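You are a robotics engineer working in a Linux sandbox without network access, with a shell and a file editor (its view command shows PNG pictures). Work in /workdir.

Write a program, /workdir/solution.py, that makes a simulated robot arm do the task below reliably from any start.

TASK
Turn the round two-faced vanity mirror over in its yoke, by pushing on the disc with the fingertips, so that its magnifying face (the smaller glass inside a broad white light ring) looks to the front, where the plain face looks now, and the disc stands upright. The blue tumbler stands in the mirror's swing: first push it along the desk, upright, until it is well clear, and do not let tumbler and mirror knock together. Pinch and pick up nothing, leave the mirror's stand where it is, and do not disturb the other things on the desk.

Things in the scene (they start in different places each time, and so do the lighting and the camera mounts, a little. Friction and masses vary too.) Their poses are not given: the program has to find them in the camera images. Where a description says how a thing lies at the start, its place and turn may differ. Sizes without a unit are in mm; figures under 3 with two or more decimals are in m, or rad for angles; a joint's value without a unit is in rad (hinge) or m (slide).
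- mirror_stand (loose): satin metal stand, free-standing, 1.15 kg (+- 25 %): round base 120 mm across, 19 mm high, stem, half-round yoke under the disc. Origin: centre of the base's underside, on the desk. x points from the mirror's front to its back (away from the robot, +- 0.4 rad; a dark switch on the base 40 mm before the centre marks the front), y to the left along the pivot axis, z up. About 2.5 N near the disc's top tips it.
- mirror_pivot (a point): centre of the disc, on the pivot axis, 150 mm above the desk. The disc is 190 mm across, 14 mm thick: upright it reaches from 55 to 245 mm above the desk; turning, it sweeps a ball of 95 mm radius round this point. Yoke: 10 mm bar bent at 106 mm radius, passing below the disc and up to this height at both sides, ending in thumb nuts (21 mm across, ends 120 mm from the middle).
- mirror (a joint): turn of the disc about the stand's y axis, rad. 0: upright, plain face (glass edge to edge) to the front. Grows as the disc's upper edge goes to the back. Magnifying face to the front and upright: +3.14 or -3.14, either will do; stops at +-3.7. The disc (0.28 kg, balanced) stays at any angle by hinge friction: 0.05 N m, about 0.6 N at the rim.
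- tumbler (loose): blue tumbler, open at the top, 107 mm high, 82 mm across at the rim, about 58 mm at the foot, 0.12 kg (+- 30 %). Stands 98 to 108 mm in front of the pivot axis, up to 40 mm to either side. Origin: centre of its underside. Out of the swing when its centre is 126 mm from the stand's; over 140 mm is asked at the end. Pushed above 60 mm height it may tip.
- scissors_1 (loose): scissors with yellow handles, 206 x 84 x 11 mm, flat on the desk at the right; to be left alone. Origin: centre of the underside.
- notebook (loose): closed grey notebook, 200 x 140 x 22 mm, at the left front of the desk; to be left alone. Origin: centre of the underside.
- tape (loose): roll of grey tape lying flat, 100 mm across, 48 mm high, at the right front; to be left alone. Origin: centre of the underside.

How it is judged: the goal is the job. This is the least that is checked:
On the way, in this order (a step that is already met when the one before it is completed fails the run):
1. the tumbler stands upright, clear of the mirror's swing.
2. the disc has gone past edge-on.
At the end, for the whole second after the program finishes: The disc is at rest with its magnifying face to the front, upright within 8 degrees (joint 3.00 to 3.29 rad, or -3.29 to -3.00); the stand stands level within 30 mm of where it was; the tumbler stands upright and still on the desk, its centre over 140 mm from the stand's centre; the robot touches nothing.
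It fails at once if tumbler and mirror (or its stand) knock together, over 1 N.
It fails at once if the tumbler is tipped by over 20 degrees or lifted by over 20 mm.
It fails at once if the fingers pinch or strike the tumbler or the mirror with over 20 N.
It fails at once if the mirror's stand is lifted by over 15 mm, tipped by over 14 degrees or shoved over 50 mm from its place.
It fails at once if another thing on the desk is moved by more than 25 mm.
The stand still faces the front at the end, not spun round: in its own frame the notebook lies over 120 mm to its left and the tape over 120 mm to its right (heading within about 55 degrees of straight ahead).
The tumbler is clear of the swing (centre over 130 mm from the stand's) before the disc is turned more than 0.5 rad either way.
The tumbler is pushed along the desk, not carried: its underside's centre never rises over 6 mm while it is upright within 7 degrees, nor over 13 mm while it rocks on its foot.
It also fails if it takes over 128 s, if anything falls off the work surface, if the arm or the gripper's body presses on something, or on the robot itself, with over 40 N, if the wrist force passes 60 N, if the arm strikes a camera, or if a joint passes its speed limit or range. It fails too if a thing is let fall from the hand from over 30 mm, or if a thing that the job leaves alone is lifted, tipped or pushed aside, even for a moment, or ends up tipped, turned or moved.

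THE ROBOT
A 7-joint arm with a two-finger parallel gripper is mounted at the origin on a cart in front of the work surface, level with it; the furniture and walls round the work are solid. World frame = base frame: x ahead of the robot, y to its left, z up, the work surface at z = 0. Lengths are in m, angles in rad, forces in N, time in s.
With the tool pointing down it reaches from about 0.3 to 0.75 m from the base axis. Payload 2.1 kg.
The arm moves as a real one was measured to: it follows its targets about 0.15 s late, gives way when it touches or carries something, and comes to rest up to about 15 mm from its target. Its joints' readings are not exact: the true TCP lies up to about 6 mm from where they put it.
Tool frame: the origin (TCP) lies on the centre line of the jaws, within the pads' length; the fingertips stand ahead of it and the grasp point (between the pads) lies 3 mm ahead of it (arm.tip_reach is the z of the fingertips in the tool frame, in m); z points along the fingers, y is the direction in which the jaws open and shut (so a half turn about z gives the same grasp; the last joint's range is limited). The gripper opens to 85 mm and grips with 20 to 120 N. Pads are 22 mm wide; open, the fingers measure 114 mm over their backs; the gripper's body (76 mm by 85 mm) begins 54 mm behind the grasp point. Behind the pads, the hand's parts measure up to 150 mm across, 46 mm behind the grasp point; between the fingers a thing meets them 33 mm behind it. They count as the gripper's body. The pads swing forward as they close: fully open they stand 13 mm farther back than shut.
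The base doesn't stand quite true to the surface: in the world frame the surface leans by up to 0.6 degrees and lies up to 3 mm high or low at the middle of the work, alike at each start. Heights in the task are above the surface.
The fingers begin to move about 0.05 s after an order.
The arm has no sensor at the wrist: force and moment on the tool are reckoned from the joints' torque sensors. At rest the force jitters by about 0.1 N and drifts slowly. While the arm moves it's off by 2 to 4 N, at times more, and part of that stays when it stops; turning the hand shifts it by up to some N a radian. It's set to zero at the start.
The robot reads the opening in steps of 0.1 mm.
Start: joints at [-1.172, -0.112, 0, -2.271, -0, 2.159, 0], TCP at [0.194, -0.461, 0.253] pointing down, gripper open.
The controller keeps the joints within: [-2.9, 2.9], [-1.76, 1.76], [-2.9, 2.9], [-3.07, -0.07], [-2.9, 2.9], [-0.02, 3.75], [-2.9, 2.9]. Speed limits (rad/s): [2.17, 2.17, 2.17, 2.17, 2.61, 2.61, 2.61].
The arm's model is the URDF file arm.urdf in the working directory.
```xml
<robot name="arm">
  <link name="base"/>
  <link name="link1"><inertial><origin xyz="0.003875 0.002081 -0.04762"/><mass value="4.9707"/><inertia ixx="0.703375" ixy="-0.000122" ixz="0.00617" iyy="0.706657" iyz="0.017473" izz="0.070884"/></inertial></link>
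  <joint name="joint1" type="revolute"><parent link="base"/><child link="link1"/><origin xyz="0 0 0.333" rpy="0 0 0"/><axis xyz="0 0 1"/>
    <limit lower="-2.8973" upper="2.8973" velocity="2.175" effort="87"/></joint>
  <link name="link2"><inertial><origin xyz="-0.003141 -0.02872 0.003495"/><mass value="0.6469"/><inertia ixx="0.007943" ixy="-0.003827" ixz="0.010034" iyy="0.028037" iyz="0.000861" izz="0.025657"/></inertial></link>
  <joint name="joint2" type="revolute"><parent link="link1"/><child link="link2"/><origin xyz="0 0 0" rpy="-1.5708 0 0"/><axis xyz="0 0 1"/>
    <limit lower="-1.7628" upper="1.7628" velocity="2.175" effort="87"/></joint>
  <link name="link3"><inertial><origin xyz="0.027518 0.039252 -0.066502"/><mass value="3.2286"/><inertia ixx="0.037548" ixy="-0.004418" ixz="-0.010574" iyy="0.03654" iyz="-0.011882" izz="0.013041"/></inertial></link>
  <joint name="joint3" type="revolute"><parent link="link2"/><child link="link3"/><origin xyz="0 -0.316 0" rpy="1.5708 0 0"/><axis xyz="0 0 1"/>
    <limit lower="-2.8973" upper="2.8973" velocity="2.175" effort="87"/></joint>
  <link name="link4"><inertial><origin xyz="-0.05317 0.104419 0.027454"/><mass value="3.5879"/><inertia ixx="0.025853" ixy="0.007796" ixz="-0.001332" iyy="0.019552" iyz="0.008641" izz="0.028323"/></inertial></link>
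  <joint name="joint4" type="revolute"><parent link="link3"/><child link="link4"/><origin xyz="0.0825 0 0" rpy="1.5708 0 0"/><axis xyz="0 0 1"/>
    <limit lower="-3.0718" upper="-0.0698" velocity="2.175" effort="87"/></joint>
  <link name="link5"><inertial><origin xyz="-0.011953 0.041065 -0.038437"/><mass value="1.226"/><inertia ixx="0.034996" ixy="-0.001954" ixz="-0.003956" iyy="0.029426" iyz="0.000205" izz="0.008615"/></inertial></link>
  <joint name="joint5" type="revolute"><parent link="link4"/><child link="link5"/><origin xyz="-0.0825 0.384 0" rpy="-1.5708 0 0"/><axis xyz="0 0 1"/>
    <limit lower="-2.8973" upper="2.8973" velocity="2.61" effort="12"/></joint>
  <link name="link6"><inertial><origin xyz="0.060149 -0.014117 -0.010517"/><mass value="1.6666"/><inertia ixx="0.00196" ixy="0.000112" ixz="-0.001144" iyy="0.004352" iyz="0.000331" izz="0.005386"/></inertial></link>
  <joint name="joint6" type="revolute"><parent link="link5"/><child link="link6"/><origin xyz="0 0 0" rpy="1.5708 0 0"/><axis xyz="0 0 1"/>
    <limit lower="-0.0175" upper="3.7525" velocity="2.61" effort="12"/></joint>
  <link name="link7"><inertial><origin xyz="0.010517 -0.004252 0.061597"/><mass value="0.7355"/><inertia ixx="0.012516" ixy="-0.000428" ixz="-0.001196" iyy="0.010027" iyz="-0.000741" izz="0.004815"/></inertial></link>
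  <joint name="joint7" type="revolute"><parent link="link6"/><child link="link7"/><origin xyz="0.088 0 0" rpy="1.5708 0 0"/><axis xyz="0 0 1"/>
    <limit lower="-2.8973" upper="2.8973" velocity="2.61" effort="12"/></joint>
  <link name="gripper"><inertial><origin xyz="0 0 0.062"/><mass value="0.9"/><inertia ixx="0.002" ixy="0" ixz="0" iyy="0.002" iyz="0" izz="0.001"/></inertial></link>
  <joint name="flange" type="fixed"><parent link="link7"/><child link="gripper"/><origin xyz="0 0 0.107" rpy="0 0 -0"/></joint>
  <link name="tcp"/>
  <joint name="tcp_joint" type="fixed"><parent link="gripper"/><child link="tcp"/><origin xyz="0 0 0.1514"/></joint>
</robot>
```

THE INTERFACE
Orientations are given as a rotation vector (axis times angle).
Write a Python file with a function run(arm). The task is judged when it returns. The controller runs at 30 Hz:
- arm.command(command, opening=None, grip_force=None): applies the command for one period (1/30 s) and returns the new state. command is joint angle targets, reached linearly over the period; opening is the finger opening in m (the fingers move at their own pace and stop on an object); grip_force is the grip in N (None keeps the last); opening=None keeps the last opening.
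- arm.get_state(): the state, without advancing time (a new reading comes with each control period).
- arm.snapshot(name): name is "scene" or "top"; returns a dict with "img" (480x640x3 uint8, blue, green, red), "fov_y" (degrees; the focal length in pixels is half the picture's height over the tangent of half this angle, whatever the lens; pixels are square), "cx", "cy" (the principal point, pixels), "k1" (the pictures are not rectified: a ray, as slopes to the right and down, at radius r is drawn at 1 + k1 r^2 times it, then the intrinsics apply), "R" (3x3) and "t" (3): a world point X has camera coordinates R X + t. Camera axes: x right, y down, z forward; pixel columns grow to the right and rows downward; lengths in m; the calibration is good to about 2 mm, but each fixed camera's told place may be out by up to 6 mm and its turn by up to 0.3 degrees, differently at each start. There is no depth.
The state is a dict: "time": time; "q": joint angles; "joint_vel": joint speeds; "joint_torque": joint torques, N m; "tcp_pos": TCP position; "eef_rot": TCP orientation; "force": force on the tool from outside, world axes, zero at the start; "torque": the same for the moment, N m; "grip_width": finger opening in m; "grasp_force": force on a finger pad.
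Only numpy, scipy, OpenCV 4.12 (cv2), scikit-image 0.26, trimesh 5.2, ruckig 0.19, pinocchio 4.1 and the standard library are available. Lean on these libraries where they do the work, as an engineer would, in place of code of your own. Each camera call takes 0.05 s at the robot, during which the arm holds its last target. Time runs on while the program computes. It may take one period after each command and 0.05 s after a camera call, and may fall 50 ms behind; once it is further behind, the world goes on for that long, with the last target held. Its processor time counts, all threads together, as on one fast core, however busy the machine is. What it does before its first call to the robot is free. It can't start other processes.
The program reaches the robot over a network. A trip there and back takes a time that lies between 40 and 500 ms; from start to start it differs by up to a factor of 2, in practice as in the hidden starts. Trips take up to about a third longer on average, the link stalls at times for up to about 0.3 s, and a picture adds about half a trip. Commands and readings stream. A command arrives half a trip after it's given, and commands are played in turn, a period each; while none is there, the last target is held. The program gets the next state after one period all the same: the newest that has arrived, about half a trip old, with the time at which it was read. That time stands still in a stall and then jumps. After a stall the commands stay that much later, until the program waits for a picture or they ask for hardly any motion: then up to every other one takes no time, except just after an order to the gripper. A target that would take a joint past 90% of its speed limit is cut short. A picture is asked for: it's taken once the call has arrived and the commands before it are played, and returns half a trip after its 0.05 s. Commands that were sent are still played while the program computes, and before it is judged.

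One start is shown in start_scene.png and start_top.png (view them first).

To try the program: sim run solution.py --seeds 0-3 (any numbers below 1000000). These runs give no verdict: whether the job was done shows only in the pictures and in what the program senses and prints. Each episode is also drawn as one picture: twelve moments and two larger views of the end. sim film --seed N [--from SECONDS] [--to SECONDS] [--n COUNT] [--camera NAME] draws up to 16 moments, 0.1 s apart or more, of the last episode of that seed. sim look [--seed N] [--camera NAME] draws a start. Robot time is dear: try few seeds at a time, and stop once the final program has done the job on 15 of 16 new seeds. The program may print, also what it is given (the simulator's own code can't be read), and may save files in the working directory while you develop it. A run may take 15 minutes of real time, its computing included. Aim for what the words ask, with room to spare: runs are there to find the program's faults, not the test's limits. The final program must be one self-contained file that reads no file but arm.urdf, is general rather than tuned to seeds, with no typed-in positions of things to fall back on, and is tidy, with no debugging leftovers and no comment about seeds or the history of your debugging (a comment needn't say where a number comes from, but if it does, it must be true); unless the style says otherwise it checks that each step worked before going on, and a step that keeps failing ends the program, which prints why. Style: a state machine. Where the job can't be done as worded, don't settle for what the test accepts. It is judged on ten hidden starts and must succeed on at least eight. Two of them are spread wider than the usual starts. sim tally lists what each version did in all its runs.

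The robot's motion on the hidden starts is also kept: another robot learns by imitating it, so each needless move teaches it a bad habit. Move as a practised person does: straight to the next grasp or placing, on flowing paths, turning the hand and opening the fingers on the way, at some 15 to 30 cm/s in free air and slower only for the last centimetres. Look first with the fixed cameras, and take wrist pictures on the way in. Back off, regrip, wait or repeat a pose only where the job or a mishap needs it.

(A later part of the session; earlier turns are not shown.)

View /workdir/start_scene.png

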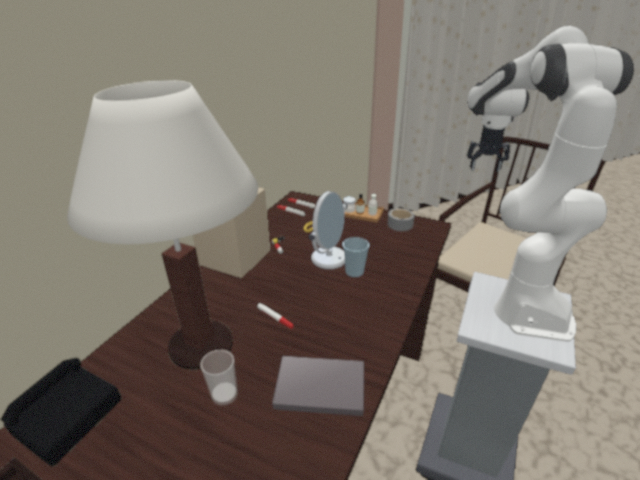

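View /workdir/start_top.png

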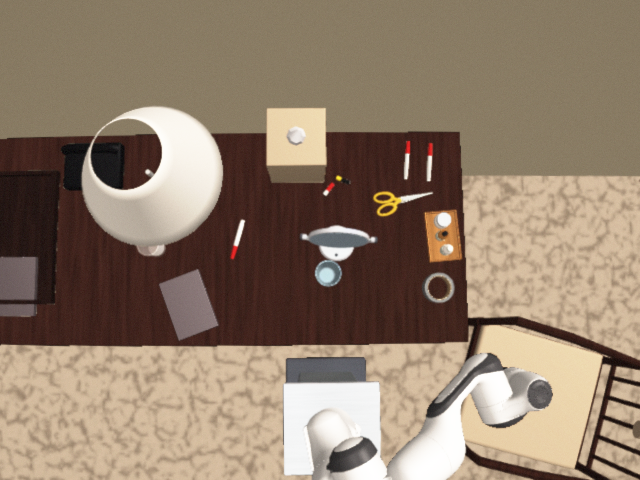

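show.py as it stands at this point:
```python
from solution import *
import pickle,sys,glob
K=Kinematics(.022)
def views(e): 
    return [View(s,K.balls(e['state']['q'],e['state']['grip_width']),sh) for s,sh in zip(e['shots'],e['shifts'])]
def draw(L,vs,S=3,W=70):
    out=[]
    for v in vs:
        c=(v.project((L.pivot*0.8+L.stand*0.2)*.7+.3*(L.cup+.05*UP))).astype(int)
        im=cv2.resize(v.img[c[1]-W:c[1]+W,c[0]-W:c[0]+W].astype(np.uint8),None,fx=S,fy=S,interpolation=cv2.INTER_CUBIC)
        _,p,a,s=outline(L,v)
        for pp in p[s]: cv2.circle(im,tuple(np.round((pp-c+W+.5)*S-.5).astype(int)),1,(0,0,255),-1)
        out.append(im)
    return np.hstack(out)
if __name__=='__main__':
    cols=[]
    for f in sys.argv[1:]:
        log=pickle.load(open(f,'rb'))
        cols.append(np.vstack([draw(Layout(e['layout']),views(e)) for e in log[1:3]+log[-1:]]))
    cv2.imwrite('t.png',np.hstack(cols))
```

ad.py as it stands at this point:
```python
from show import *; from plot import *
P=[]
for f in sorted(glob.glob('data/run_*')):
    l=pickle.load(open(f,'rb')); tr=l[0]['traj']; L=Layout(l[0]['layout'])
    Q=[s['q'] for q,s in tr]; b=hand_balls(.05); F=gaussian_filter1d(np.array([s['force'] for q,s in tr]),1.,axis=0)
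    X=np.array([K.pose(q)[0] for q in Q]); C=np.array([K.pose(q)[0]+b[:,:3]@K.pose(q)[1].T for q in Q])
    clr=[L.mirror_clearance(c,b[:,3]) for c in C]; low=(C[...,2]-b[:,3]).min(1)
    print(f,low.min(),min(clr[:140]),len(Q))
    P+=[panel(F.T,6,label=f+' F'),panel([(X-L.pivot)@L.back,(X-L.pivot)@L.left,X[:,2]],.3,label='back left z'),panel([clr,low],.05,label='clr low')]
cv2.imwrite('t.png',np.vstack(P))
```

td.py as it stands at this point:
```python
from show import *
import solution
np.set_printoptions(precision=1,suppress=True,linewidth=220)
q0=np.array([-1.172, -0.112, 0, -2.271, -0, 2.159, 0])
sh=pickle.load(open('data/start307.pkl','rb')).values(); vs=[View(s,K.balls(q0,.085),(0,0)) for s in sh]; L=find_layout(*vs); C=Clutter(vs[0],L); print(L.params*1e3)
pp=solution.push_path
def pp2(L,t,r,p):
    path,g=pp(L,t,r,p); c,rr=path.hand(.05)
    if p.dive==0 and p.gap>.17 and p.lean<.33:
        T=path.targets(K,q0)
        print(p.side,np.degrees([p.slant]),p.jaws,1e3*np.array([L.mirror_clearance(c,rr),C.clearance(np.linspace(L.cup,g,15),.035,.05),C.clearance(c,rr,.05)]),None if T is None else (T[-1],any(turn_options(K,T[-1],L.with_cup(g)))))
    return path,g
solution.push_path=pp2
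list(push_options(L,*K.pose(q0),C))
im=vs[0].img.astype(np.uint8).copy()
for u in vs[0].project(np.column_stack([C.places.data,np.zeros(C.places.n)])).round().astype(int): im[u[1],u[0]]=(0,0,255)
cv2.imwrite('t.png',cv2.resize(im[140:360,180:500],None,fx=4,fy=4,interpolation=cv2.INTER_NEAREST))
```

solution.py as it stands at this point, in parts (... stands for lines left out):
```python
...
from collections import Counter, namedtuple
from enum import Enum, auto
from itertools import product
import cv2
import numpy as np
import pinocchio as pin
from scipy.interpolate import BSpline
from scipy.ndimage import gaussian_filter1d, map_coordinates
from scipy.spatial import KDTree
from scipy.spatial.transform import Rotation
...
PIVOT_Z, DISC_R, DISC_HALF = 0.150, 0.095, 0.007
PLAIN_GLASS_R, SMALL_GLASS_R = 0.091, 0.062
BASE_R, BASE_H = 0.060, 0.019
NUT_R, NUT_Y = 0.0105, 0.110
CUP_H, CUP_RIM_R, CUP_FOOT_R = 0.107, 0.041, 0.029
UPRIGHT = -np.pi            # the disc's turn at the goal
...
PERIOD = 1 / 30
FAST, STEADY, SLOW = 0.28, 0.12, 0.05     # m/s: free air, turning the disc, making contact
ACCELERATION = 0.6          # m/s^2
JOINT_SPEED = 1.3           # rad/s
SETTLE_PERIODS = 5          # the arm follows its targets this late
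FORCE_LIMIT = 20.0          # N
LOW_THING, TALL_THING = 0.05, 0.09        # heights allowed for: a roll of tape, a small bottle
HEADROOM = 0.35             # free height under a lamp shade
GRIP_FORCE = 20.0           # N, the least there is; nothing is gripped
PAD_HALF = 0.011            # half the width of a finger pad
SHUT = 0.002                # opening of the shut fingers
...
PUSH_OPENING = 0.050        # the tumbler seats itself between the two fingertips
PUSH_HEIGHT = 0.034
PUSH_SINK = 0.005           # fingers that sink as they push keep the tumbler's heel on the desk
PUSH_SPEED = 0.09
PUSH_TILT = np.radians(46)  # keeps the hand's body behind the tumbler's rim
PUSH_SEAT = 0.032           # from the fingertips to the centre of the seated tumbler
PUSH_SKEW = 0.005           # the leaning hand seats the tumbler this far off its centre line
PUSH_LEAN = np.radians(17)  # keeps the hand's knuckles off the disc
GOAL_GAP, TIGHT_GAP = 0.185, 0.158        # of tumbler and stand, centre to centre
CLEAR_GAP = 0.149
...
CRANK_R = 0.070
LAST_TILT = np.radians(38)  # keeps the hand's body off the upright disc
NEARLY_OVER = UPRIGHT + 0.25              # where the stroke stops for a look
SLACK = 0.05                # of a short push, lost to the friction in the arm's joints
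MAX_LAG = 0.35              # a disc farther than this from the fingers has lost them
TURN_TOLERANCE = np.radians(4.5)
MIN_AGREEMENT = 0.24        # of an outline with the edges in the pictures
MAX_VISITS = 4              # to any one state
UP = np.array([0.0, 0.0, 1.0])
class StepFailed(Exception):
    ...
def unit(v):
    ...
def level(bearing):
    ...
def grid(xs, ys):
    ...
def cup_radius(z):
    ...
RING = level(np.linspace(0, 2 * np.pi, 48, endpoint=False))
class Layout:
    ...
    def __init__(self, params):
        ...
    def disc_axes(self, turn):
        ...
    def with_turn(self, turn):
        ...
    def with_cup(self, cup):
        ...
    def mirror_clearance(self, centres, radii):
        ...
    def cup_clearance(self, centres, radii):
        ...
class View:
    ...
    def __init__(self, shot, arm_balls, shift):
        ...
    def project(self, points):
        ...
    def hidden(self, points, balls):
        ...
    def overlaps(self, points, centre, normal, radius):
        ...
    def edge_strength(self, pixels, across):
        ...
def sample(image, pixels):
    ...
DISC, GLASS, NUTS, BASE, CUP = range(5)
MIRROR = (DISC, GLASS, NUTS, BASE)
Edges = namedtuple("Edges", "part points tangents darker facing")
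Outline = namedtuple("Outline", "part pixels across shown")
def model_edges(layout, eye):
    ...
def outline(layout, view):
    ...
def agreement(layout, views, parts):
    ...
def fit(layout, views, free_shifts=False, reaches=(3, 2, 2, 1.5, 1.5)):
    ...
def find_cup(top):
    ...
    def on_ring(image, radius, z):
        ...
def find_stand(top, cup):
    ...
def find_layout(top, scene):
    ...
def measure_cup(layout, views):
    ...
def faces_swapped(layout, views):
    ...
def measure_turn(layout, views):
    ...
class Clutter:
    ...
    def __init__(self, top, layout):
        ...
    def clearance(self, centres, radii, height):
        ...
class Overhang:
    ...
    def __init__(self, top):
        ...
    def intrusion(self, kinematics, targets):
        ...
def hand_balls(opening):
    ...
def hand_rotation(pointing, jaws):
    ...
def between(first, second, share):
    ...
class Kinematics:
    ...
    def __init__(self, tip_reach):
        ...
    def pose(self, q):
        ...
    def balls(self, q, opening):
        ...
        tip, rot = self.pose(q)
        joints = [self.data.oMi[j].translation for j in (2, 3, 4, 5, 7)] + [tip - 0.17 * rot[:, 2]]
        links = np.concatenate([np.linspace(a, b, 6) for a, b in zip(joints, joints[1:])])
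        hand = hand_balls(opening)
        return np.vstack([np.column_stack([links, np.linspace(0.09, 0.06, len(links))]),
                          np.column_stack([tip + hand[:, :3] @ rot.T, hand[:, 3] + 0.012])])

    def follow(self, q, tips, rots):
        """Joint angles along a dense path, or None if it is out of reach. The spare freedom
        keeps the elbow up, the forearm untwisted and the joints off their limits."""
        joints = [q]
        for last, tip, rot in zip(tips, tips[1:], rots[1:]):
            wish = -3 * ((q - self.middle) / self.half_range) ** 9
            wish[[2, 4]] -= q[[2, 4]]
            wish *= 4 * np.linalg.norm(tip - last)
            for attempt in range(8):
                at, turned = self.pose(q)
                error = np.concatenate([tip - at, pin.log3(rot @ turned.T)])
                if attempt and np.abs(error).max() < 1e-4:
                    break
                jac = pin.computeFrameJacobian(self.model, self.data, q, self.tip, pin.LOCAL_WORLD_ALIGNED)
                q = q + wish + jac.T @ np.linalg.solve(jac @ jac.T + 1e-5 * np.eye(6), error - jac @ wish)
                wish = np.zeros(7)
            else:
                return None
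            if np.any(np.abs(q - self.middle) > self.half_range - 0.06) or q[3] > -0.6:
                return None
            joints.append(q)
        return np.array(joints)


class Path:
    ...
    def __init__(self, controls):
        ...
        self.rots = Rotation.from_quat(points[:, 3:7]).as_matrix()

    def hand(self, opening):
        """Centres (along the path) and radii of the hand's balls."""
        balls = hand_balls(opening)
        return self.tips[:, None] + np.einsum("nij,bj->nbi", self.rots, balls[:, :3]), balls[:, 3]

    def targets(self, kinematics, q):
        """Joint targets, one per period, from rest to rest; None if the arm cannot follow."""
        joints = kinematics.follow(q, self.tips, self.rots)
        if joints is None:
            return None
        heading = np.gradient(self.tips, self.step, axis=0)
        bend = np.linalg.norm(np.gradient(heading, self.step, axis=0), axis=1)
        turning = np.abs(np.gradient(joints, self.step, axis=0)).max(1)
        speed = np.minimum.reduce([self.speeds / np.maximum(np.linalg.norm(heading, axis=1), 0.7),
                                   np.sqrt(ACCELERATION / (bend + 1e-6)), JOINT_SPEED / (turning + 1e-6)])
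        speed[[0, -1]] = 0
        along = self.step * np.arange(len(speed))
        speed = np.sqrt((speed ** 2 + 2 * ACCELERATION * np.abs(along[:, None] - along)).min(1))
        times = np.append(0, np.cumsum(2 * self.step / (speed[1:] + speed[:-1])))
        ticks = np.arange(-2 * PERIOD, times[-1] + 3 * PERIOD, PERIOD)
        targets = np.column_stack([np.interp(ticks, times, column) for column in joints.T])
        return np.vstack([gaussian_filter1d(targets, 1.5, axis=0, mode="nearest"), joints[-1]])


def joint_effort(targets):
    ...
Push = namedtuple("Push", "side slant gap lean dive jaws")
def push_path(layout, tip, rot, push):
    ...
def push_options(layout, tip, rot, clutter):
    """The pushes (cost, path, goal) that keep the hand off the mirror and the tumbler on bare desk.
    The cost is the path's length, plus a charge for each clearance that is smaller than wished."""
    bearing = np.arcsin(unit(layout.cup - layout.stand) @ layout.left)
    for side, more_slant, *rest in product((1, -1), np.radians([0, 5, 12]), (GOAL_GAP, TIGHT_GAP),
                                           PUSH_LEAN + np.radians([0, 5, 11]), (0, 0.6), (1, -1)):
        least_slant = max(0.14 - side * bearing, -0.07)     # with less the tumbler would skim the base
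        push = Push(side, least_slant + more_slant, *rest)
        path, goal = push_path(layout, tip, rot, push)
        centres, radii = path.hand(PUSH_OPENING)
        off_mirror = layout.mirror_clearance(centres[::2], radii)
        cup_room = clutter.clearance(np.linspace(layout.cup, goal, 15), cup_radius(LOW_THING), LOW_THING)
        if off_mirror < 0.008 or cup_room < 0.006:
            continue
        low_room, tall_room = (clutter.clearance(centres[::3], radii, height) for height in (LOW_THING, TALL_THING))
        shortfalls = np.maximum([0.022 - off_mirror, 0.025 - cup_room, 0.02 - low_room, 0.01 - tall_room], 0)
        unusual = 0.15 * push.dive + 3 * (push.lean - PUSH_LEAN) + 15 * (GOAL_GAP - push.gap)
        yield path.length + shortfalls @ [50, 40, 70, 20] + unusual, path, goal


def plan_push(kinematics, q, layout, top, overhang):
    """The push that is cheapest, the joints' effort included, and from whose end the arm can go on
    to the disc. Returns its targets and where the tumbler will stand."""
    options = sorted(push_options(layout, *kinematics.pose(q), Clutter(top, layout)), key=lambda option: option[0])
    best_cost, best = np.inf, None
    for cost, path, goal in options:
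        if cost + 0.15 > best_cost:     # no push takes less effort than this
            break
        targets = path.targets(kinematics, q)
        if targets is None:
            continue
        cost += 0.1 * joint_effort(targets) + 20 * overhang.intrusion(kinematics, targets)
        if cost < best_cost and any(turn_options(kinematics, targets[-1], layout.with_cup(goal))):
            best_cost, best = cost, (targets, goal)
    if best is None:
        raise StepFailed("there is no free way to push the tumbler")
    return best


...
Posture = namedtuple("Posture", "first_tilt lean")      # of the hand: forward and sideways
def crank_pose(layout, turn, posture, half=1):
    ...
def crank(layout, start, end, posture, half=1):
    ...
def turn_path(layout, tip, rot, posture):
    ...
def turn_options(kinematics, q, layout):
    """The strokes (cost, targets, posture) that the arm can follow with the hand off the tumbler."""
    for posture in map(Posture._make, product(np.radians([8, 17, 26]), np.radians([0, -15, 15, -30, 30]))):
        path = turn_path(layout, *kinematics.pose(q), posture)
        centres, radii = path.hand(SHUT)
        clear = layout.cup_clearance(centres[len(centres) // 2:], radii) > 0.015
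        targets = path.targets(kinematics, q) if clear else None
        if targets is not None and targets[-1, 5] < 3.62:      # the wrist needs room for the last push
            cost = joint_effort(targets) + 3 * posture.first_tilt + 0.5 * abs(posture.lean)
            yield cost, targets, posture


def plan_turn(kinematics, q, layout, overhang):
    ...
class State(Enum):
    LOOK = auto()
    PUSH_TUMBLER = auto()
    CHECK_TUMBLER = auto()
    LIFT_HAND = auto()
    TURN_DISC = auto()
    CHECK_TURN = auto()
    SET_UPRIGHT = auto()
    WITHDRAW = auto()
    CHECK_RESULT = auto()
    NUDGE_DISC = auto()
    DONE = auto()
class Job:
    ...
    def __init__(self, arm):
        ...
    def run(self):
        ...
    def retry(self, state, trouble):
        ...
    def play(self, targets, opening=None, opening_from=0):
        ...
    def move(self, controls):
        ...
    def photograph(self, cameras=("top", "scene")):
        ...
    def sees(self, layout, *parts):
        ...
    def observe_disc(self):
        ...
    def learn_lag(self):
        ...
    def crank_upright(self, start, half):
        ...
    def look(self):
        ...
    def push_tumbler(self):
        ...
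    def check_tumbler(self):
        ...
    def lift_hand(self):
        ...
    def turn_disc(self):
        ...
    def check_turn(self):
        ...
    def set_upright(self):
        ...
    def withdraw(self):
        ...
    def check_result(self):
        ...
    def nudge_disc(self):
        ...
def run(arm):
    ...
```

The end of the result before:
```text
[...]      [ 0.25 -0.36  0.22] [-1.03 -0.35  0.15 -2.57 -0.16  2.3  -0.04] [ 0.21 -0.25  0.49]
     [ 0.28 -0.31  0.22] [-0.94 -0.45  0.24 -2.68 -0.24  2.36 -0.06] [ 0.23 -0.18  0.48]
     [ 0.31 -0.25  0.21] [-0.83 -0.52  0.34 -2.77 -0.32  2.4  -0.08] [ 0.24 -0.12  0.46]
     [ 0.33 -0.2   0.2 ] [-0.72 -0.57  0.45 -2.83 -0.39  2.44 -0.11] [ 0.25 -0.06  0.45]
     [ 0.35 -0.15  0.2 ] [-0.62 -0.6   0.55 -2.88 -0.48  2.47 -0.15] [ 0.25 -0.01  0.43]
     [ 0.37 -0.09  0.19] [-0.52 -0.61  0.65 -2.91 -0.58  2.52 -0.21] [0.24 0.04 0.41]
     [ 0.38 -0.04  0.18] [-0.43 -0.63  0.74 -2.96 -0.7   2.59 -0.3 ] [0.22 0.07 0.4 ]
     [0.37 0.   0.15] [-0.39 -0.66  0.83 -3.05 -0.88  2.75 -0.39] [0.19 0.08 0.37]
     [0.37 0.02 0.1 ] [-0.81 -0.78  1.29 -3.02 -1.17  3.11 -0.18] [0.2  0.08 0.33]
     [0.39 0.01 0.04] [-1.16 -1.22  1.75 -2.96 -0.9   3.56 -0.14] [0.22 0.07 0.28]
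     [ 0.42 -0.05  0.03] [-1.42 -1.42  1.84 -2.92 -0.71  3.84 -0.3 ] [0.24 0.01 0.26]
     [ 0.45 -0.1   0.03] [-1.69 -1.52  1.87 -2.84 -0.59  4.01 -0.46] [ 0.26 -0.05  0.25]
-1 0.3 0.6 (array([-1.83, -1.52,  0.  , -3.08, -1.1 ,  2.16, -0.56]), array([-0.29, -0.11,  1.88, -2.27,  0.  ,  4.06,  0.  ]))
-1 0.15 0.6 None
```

```bash
cd /workdir; python - <<'E'
s=open('solution.py').read()
def rep(a,b):
    global s
    assert s.count(a)==1,a
    s=s.replace(a,b)
rep("def follow(self, q, tips, rots):","def follow(self, q, tips, rots, twist):")
rep("keeps the elbow up, the forearm untwisted and the joints off their limits.","keeps the elbow up, the forearm's turn near `twist` and the joints off their limits.")
rep("wish[[2, 4]] -= q[[2, 4]]","wish[[2, 4]] += [0, twist] - q[[2, 4]]")
rep("def targets(self, kinematics, q):","def targets(self, kinematics, q, twist=0.0):")
rep("kinematics.follow(q, self.tips, self.rots)","kinematics.follow(q, self.tips, self.rots, twist)")
rep("The pushes (cost, path, goal) that","The pushes (cost, path, goal, forearm twist) that")
rep('''        yield path.length + shortfalls @ [50, 40, 70, 20] + unusual, path, goal
''','''        cost = path.length + shortfalls @ [50, 40, 70, 20] + unusual
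        for twist in (0.0, 2.0 * side):
            yield cost, path, goal, twist
''')
rep("for cost, path, goal in options:","for cost, path, goal, twist in options:")
rep('''        targets = path.targets(kinematics, q)
        if targets is None:''','''        targets = path.targets(kinematics, q, twist)
        if targets is None:''')
open('solution.py','w').write(s)
E
cat > ts.py <<'E'
from show import *
import solution,time,sys
np.set_printoptions(precision=3,suppress=True,linewidth=220)
q0=np.array([-1.172, -0.112, 0, -2.271, -0, 2.159, 0])
d=pickle.load(open('data/start307.pkl','rb')); top,sc=vs=[View(d[n],K.balls(q0,.085),(0,0)) for n in('top','scene')]; L1=find_layout(*vs)
P=grid(np.arange(.1,.9,.005),np.arange(-.6,.7,.005)); P=P[sample(cv2.medianBlur(top.desk,3),top.project(P))<.5]
P=P[(np.linalg.norm(P-L1.stand,axis=1)>.19)&~((P[:,1]>.27)&(P[:,0]>.7))]
C=Clutter(top,L1); C.places=KDTree(P[:,:2]); solution.Clutter=lambda *a:C
O=Overhang(top); rng=np.random.default_rng(int(sys.argv[1])); R=[]
class Fake:
    tip_reach=.022
    def __init__(s): s.q=[q0]
    def get_state(s): return dict(q=s.q[-1],force=np.zeros(3))
    def command(s,q,*a): s.q.append(q); return s.get_state()
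for i in range(90):
    st=np.array([rng.uniform(.47,.72),rng.uniform(-.2,.23),0]); rel=rng.uniform(-.72,.72); h=np.clip(np.arctan2(st[1],st[0])+rel,-.96,.96); y0=rng.uniform(-.04,.04)
    L=Layout([*st[:2],h,rng.uniform(-.3,.3),*(st-.103*level(h)+y0*level(h+np.pi/2))[:2]])
    if i==0: L=L1
    if C.clearance(L.stand[None],.06,.05)<.01 or C.clearance(L.cup[None],.04,.05)<.01: continue
    a=Fake(); J=Job(a); J.layout=L; J.views=[top]; J.overhang=O; tag=np.array([*L.stand[:2],rel,y0,L.turn])
    try:
        t=time.process_time(); s='push';J.push_tumbler(); t=time.process_time()-t; T=np.array(a.q); a.q=a.q[-1:]; g=J.layout.cup
        s='turn';J.turn_disc(); T2=np.array(a.q)
        J.layout=J.layout.with_turn(-2.7); s='trim'; J.set_upright(); s='wd'; J.withdraw()
    except StepFailed as e: print('FAIL',tag,s); continue
    b=hand_balls(.05); c=np.array([K.pose(q)[0]+b[:,:3]@K.pose(q)[1].T for q in T])
    W=[]
    for q in np.vstack([T,a.q])[::3]:
        K.pose(q); M5=K.data.oMi[5]; M7=K.data.oMi[7]
        W+=[M5.act(np.array([0,y,z])) for y,z in((-.02,0),(.03,0),(.085,0),(.08,-.06))]+[M7.act(np.array([0,0,z])) for z in(-.04,0,.04)]
    W=np.array(W)
    o=np.array([C.clearance(c,b[:,3],.05),C.clearance(np.linspace(L.cup,g,15),.035,.05),L.mirror_clearance(c,b[:,3]),np.linalg.norm(W[:,:2],axis=1).min()-.05,T[:,3].min(),joint_effort(T),joint_effort(T2),t])
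    R.append(o)
    if o[:3].min()<.008 or i==0 or o[3]<.095: print(tag,np.sign((g-L.stand)@L.left),'low,cup,mirror,wrist_r',o,T[-1].round(1))
print(len(R),np.percentile(R,[0,50,100],axis=0))
E
for i in 1 2 3; do OMP_NUM_THREADS=1 python ts.py $i > o$i.txt & done; wait; cat o?.txt
```

```text
[ 0.488  0.02  -0.512  0.036 -0.082] -1.0 low,cup,mirror,wrist_r [ 0.012  0.04   0.026  0.075 -2.999  4.9    5.976  0.441] [-0.1  0.2 -0.1 -2.6 -2.5  2.5  0.3]
[0.476 0.09  0.603 0.026 0.231] 1.0 low,cup,mirror,wrist_r [ 0.04   0.006  0.019  0.273 -2.416  1.954  3.519  0.553] [-0.5  0.4  0.3 -2.4  0.6  2.1 -0.2]
FAIL [ 0.523 -0.141  0.697 -0.04  -0.08 ] push
86 [[ 0.012  0.006  0.016  0.075 -2.999  1.877  3.077  0.288]
 [ 0.04   0.04   0.025  0.275 -2.491  2.57   4.039  0.548]
 [ 0.04   0.04   0.027  0.321 -2.271  4.9    6.095  1.06 ]]
[ 0.488  0.02   0.452 -0.033 -0.082] -1.0 low,cup,mirror,wrist_r [ 0.012  0.04   0.026  0.075 -2.999  4.9    5.976  0.738] [-0.1  0.2 -0.1 -2.6 -2.5  2.5  0.3]
[ 0.544 -0.196  0.472 -0.031 -0.266] 1.0 low,cup,mirror,wrist_r [-0.013  0.034  0.015  0.321 -2.298  3.315  3.296  0.534] [-1.   0.4  0.3 -2.3  0.6  2.  -0.3]
FAIL [ 0.687  0.141 -0.644  0.038  0.069] push
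[ 0.714  0.06   0.673 -0.036  0.23 ] -1.0 low,cup,mirror,wrist_r [ 0.04   0.008  0.031  0.25  -2.526  3.716  6.17   0.892] [-0.3  0.6  0.2 -2.  -2.6  2.7  0.4]
[ 0.656 -0.182  0.287 -0.017 -0.008] -1.0 low,cup,mirror,wrist_r [ 0.04   0.007  0.023  0.294 -2.352  2.509  3.806  0.38 ] [-0.4  0.5  0.1 -2.2 -1.6  2.4 -0.1]
FAIL [ 0.473  0.184  0.657 -0.026 -0.208] push
FAIL [ 0.708  0.134 -0.532  0.025  0.251] push
75 [[-0.013  0.007  0.014  0.075 -2.999  1.664  3.208  0.36 ]
 [ 0.04   0.04   0.025  0.261 -2.528  2.673  4.028  0.534]
 [ 0.04   0.04   0.031  0.321 -2.271  5.128  7.116  1.204]]
[ 0.488  0.02   0.434  0.007 -0.082] -1.0 low,cup,mirror,wrist_r [ 0.012  0.04   0.026  0.075 -2.999  4.9    5.976  0.431] [-0.1  0.2 -0.1 -2.6 -2.5  2.5  0.3]
FAIL [ 0.66   0.178 -0.573  0.028 -0.064] push
[ 0.695  0.209 -0.646 -0.01  -0.276] -1.0 low,cup,mirror,wrist_r [-0.012  0.04   0.033  0.188 -2.822  8.399  4.31   2.062] [-1.5 -1.6  1.9 -1.9  0.7  2.1  2.4]
81 [[-0.012  0.017  0.018  0.075 -2.999  1.788  3.28   0.341]
 [ 0.04   0.04   0.025  0.267 -2.541  2.461  4.205  0.543]
 [ 0.04   0.04   0.033  0.321 -2.271  8.399  7.996  2.062]]
```

```bash
cd /workdir; rm data/run_*; cat solution.py wrap.py > dev.py; sim run dev.py --seeds 307 | grep -v drawn; sim tally | tail -2; sim film --seed 307 --from 3.5 --to 11 --n 9 --camera scene
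```

```text
seed 307: ran (19.4 s, 1.97 s of it while the program computed)
  peaks (forces smoothed over 0.04 s; joint_speed as a share of its limit): {'wrist_N': 1.59, 'joint_speed': 0.5}
  printed:
      1.2 look [ 0.488  0.02   0.633 -0.082  0.42  -0.065]  agr 0.34 0.57 err [ 0. -0.  0.]
      7.6 check_tumbler [ 0.488  0.021  0.629 -0.078  0.466 -0.156] d [-0.2  0.1 -0.2  0.3 -7.9  7.5] agr 0.71 0.67 err [-2.9 -1.4  0.6]
          inward err -2.0
     14.9 check_turn [ 0.488  0.02   0.632 -2.87   0.466 -0.156] d [ 0.5 -0.4  0.1  1.2  0.9  0.1] agr 0.40 0.64 err [-5.8 -1.3 -4.8]
     18.0 check_result [ 0.488  0.02   0.636 -3.145  0.466 -0.156] d [-0.3  0.3  0.3 -0.2 -0.8  0.1] agr 0.44 0.46 err [ 0.5  3.6 -0.8]
    Done: the disc is -0.2 degrees from upright, the tumbler 178 mm from the stand.
1 run
version 14, dev.py: 1 runs, on seeds 307; peak wrist force 2 N, highest fall 0 mm, largest shift of a thing to be left alone 0 mm
The program as it stands hasn't run.
picture: /workdir/pics/part_27_307.png
```

View /workdir/pics/part_27_307.png

```bash
cd /workdir; awk 'length>120' solution.py; python ad.py; sed -n '/^class Clutter/,/^class Overhang/p;/^Push = /,/turning the disc$/p' solution.py
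```

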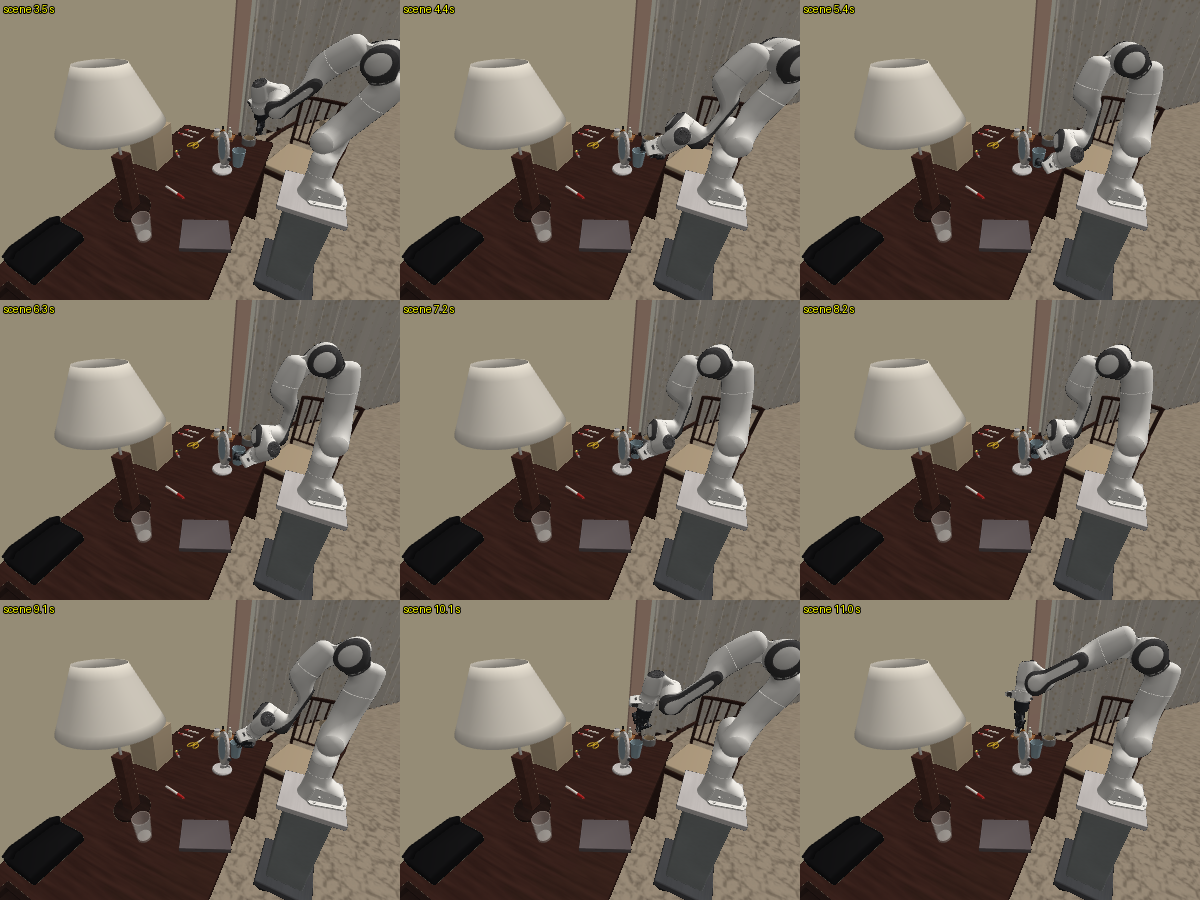

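```text
data/run_049_+002.pkl 0.013774726091073386 0.024951095386007604 402
class Clutter:
    """The places round the mirror where the top view shows some other thing, or no desk."""

    def __init__(self, top, layout):
        rim = layout.pivot + DISC_R * RING[::2, :2] @ [layout.spoke, layout.left]
        yoke = layout.pivot + NUT_Y * RING[::2, :2] @ [UP, layout.left]
        known = np.vstack([np.column_stack([np.vstack([rim, yoke]), np.full(len(RING), 0.026)]),
                           [*(layout.stand + BASE_H * UP), BASE_R + 0.014],
                           [*(layout.cup + 0.02 * UP), CUP_FOOT_R + 0.016],
                           [*(layout.cup + CUP_H * UP), CUP_RIM_R + 0.014], top.arm_balls])
        places = layout.cup + grid(*[np.arange(-0.35, 0.35, 0.005)] * 2)
        places = places[sample(cv2.medianBlur(top.desk, 3), top.project(places)) < 0.5]
        places = places[~top.hidden(places, known) & ~top.overlaps(places, layout.pivot, layout.normal, DISC_R)]
        self.places = KDTree(places[:, :2])

    def clearance(self, centres, radii, height):
        """Least distance of the balls from those places, if things of this height stand there."""
        over = np.maximum(centres[..., 2] - height, 0)
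        near = over - radii < 0.04
        sideways = self.places.query(centres[near][:, :2], distance_upper_bound=0.1)[0]
        return np.min(np.hypot(sideways, over[near]) - np.broadcast_to(radii, near.shape)[near], initial=0.04)


class Overhang:
Push = namedtuple("Push", "side slant gap lean dive jaws")


def push_path(layout, tip, rot, push):
    """Come in beside the tumbler and push it aside. Returns the path and where the tumbler will stand.
    side: +1 to the mirror's left. slant and lean: of the push and of the hand, away from the mirror.
    gap: from the stand at the end. dive: slope of the way in. jaws: which way round the hand is turned."""
    along = np.cos(push.slant) * push.side * layout.left - np.sin(push.slant) * layout.back
    inward = push.side * np.cross(along, UP)
    offset = layout.cup - layout.stand
    ahead = offset @ along
    length = max(np.sqrt(max(ahead ** 2 + push.gap ** 2 - offset @ offset, 0)) - ahead,
                 (push.gap - 0.05 - push.side * offset @ layout.left) / np.cos(push.slant), 0.02)
    pointing = (np.cos(push.lean) * (np.sin(PUSH_TILT) * along - np.cos(PUSH_TILT) * UP)
                + np.sin(push.lean) * inward)
    pushing = hand_rotation(pointing, push.jaws * np.cross(pointing, along))
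    touch = layout.cup - PUSH_SEAT * along + PUSH_SKEW * inward + PUSH_HEIGHT * UP
    above = touch - 0.08 * along - 0.015 * inward + (0.08 + 0.04 * push.dive) * UP

    controls = [(tip, rot, FAST)]
    if tip[2] < CUP_H:
        controls.append((tip - 0.09 * rot[:, 2] + 0.07 * UP, rot, FAST))
    if (controls[-1][0] - above) @ along > 0.05:        # the hand has to cross over the tumbler
        over = layout.cup - 0.03 * inward + 0.03 * along + (CUP_H + 0.09) * UP
        controls.append((over, between(rot, pushing, 0.55), FAST))
        above = above + 0.06 * UP - 0.01 * along
    elif tip[2] > CUP_H:
        controls.append((0.4 * tip + 0.6 * above + 0.02 * UP, between(rot, pushing, 0.7), FAST))
    marks = [(-0.06, 0.01 + 0.05 * push.dive, 0.16), (-0.035, 0.025 * push.dive, 0.08),
             (-0.015, 0.005 * push.dive, SLOW), (0.005, 0, SLOW),
             (length / 2, -PUSH_SINK / 2, PUSH_SPEED), (length, -PUSH_SINK, PUSH_SPEED)]
    controls += [(above, pushing, FAST)]
    controls += [(touch + distance * along + rise * UP, pushing, speed) for distance, rise, speed in marks]
    return Path(controls), layout.cup + length * along


def push_options(layout, tip, rot, clutter):
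    """The pushes (cost, path, goal, forearm twist) that keep the hand off the mirror and the tumbler on bare desk.
    The cost is the path's length, plus a charge for each clearance that is smaller than wished."""
    bearing = np.arcsin(unit(layout.cup - layout.stand) @ layout.left)
    for side, more_slant, *rest in product((1, -1), np.radians([0, 5, 12]), (GOAL_GAP, TIGHT_GAP),
                                           PUSH_LEAN + np.radians([0, 5, 11]), (0, 0.6), (1, -1)):
        least_slant = max(0.14 - side * bearing, -0.07)     # with less the tumbler would skim the base
        push = Push(side, least_slant + more_slant, *rest)
        path, goal = push_path(layout, tip, rot, push)
        centres, radii = path.hand(PUSH_OPENING)
        off_mirror = layout.mirror_clearance(centres[::2], radii)
        cup_room = clutter.clearance(np.linspace(layout.cup, goal, 15), cup_radius(LOW_THING), LOW_THING)
        if off_mirror < 0.008 or cup_room < 0.006:
            continue
        low_room, tall_room = (clutter.clearance(centres[::3], radii, height) for height in (LOW_THING, TALL_THING))
        shortfalls = np.maximum([0.022 - off_mirror, 0.025 - cup_room, 0.02 - low_room, 0.01 - tall_room], 0)
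        unusual = 0.15 * push.dive + 3 * (push.lean - PUSH_LEAN) + 15 * (GOAL_GAP - push.gap)
        cost = path.length + shortfalls @ [50, 40, 70, 20] + unusual
        for twist in (0.0, 2.0 * side):
            yield cost, path, goal, twist


def plan_push(kinematics, q, layout, top, overhang):
    """The push that is cheapest, the joints' effort included, and from whose end the arm can go on
    to the disc. Returns its targets and where the tumbler will stand."""
    options = sorted(push_options(layout, *kinematics.pose(q), Clutter(top, layout)), key=lambda option: option[0])
    best_cost, best = np.inf, None
    for cost, path, goal, twist in options:
        if cost + 0.15 > best_cost:     # no push takes less effort than this
            break
        targets = path.targets(kinematics, q, twist)
        if targets is None:
            continue
        cost += 0.1 * joint_effort(targets) + 20 * overhang.intrusion(kinematics, targets)
        if cost < best_cost and any(turn_options(kinematics, targets[-1], layout.with_cup(goal))):
            best_cost, best = cost, (targets, goal)
    if best is None:
        raise StepFailed("there is no free way to push the tumbler")
    return best


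# ---------------------------------------------------------------- turning the disc
```

```bash
cd /workdir; sim run solution.py --seeds 400-407 | grep -v -e drawn -e printed; sim tally | tail -1
```

```text
seed 400: ran (21.0 s, 2.06 s of it while the program computed)
  peaks (forces smoothed over 0.04 s; joint_speed as a share of its limit): {'wrist_N': 1.76, 'joint_speed': 0.5}
    Done: the disc is -1.0 degrees from upright, the tumbler 183 mm from the stand.
seed 401: ran (18.0 s, 1.7 s of it while the program computed)
  peaks (forces smoothed over 0.04 s; joint_speed as a share of its limit): {'wrist_N': 1.8, 'joint_speed': 0.48}
    Done: the disc is -0.8 degrees from upright, the tumbler 183 mm from the stand.
seed 402: ran (20.27 s, 2.58 s of it while the program computed)
  peaks (forces smoothed over 0.04 s; joint_speed as a share of its limit): {'wrist_N': 1.87, 'joint_speed': 0.45}
    Done: the disc is +1.4 degrees from upright, the tumbler 191 mm from the stand.
seed 403: ran (19.85 s, 1.44 s of it while the program computed)
  peaks (forces smoothed over 0.04 s; joint_speed as a share of its limit): {'wrist_N': 3.33, 'joint_speed': 0.5}
    Done: the disc is -3.1 degrees from upright, the tumbler 192 mm from the stand.
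seed 404: ran (19.86 s, 2.32 s of it while the program computed)
  peaks (forces smoothed over 0.04 s; joint_speed as a share of its limit): {'wrist_N': 2.83, 'joint_speed': 0.46}
    Done: the disc is -1.2 degrees from upright, the tumbler 197 mm from the stand.
seed 405: ran (18.92 s, 1.93 s of it while the program computed)
  peaks (forces smoothed over 0.04 s; joint_speed as a share of its limit): {'wrist_N': 1.73, 'joint_speed': 0.53}
    Done: the disc is +0.8 degrees from upright, the tumbler 185 mm from the stand.
seed 406: ran (17.87 s, 1.68 s of it while the program computed)
  peaks (forces smoothed over 0.04 s; joint_speed as a share of its limit): {'wrist_N': 1.63, 'joint_speed': 0.47}
    Done: the disc is +0.1 degrees from upright, the tumbler 186 mm from the stand.
seed 407: ran (19.18 s, 2.08 s of it while the program computed)
  peaks (forces smoothed over 0.04 s; joint_speed as a share of its limit): {'wrist_N': 2.5, 'joint_speed': 0.49}
    Done: the disc is -1.6 degrees from upright, the tumbler 201 mm from the stand.
8 run
version 15, solution.py as it stands: 8 runs, on seeds 400-407; peak wrist force 3 N, highest fall 0 mm, largest shift of a thing to be left alone 0 mm
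```

```bash
cd /workdir; sim run solution.py --seeds 408-415 | grep -v -e drawn -e printed; sim tally | tail -1
for s in $(seq 400 415); do sim film --seed $s --from 0 --to 17.5 --n 4 --camera top >/dev/null; done; python - <<'E'
import cv2,numpy as np,glob
T=[]
for s in range(400,416):
    a=cv2.imread(glob.glob(f'pics/part_*_{s}.png')[0]); A,B=a[:450,:600],a[450:,600:]
    d=np.clip(cv2.absdiff(A,B).astype(int)*3+A//2,0,255).astype(np.uint8)[140:340,200:450]
    f=cv2.imread(glob.glob(f'pics/film_*_{s}.png')[0])
    t=cv2.resize(np.hstack([d,f[815:1015,830:990]]),None,fx=1.2,fy=1.2,interpolation=cv2.INTER_CUBIC)
    cv2.putText(t,str(s),(3,15),0,.5,(0,255,255)); T.append(t)
cv2.imwrite('t.png',np.vstack([np.hstack(T[i*4:i*4+4]) for i in range(4)]))
E
```

View /workdir/t.png

```text
seed 408: ran (19.68 s, 1.89 s of it while the program computed)
  peaks (forces smoothed over 0.04 s; joint_speed as a share of its limit): {'wrist_N': 1.84, 'joint_speed': 0.5}
    Done: the disc is -1.4 degrees from upright, the tumbler 183 mm from the stand.
seed 409: ran (20.1 s, 1.69 s of it while the program computed)
  peaks (forces smoothed over 0.04 s; joint_speed as a share of its limit): {'wrist_N': 1.61, 'joint_speed': 0.5}
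    Done: the disc is -1.8 degrees from upright, the tumbler 186 mm from the stand.
seed 410: ran (20.59 s, 2.17 s of it while the program computed)
  peaks (forces smoothed over 0.04 s; joint_speed as a share of its limit): {'wrist_N': 1.72, 'joint_speed': 0.5}
    Done: the disc is -0.4 degrees from upright, the tumbler 189 mm from the stand.
seed 411: ran (19.21 s, 1.77 s of it while the program computed)
  peaks (forces smoothed over 0.04 s; joint_speed as a share of its limit): {'wrist_N': 1.73, 'joint_speed': 0.5}
    Done: the disc is +0.7 degrees from upright, the tumbler 191 mm from the stand.
seed 412: ran (19.68 s, 1.73 s of it while the program computed)
  peaks (forces smoothed over 0.04 s; joint_speed as a share of its limit): {'wrist_N': 1.84, 'joint_speed': 0.5}
    Done: the disc is +0.6 degrees from upright, the tumbler 189 mm from the stand.
seed 413: ran (18.62 s, 1.71 s of it while the program computed)
  peaks (forces smoothed over 0.04 s; joint_speed as a share of its limit): {'wrist_N': 1.61, 'joint_speed': 0.5}
    Done: the disc is -0.7 degrees from upright, the tumbler 185 mm from the stand.
seed 414: ran (18.66 s, 1.91 s of it while the program computed)
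  peaks (forces smoothed over 0.04 s; joint_speed as a share of its limit): {'wrist_N': 2.23, 'joint_speed': 0.37}
    Done: the disc is -1.1 degrees from upright, the tumbler 182 mm from the stand.
seed 415: ran (18.79 s, 2.09 s of it while the program computed)
  peaks (forces smoothed over 0.04 s; joint_speed as a share of its limit): {'wrist_N': 2.61, 'joint_speed': 0.46}
    Done: the disc is +0.4 degrees from upright, the tumbler 179 mm from the stand.
8 run
version 15, solution.py as it stands: 16 runs, on seeds 400-415; peak wrist force 3 N, highest fall 0 mm, largest shift of a thing to be left alone 0 mm
```

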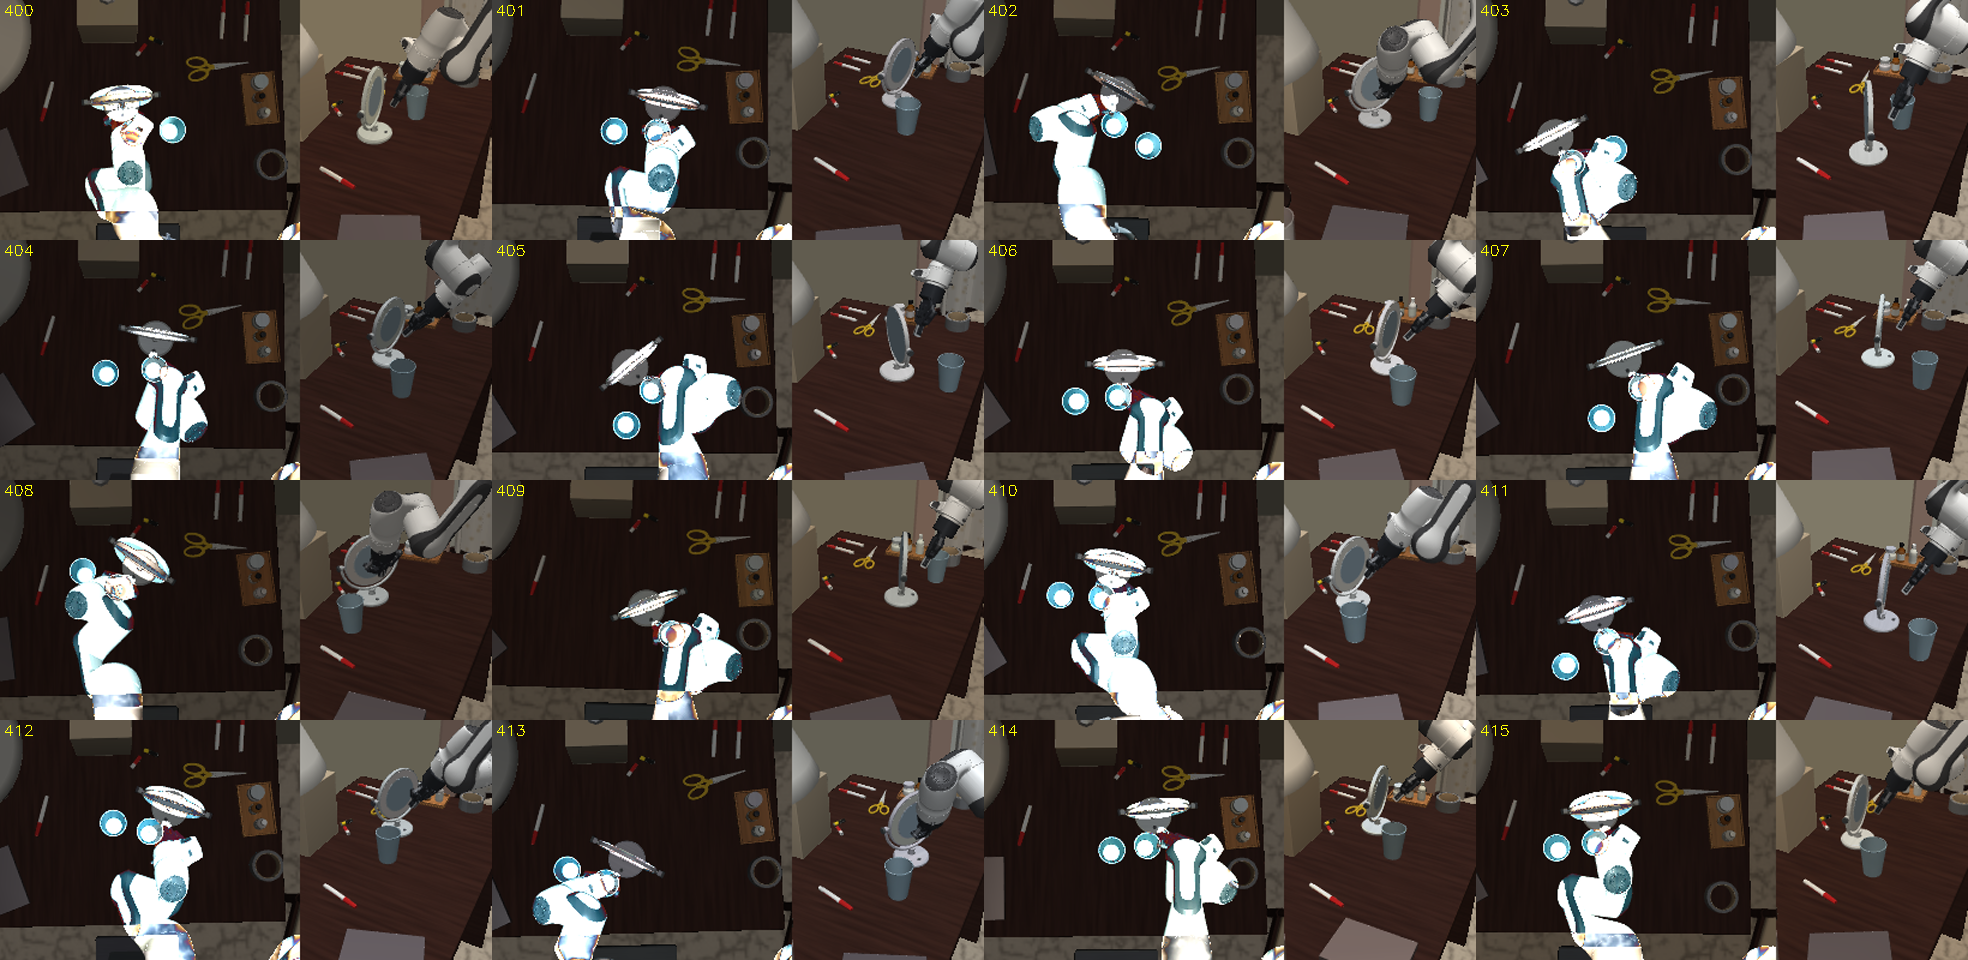

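```bash
cd /workdir; python - <<'E'
import cv2,numpy as np,glob
a=cv2.imread(glob.glob('pics/part_*_400.png')[0])
cv2.imwrite('pics/check400.png',np.hstack([cv2.resize(a[i*450:(i+1)*450,j*600:(j+1)*600][195:285,255:355],None,fx=4,fy=4,interpolation=cv2.INTER_CUBIC) for i in range(2) for j in range(2)]))
E
mkdir -p scratch; for f in *.py o?.txt s.png t.png; do [ $f != solution.py ] && mv $f scratch/; done; mv data scratch/; rm -rf __pycache__; ls; grep -niE "seed|debug|pickle|open\(" solution.py; wc -l solution.py
```

View /workdir/pics/check400.png

```text
arm.urdf
pics
scratch
solution.py
start_scene.png
start_top.png
905 solution.py
```

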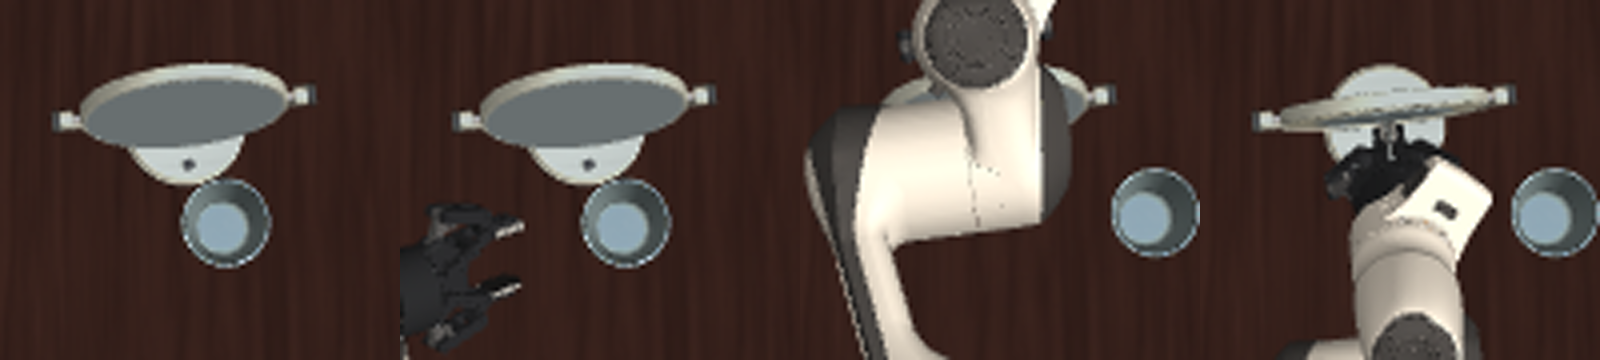

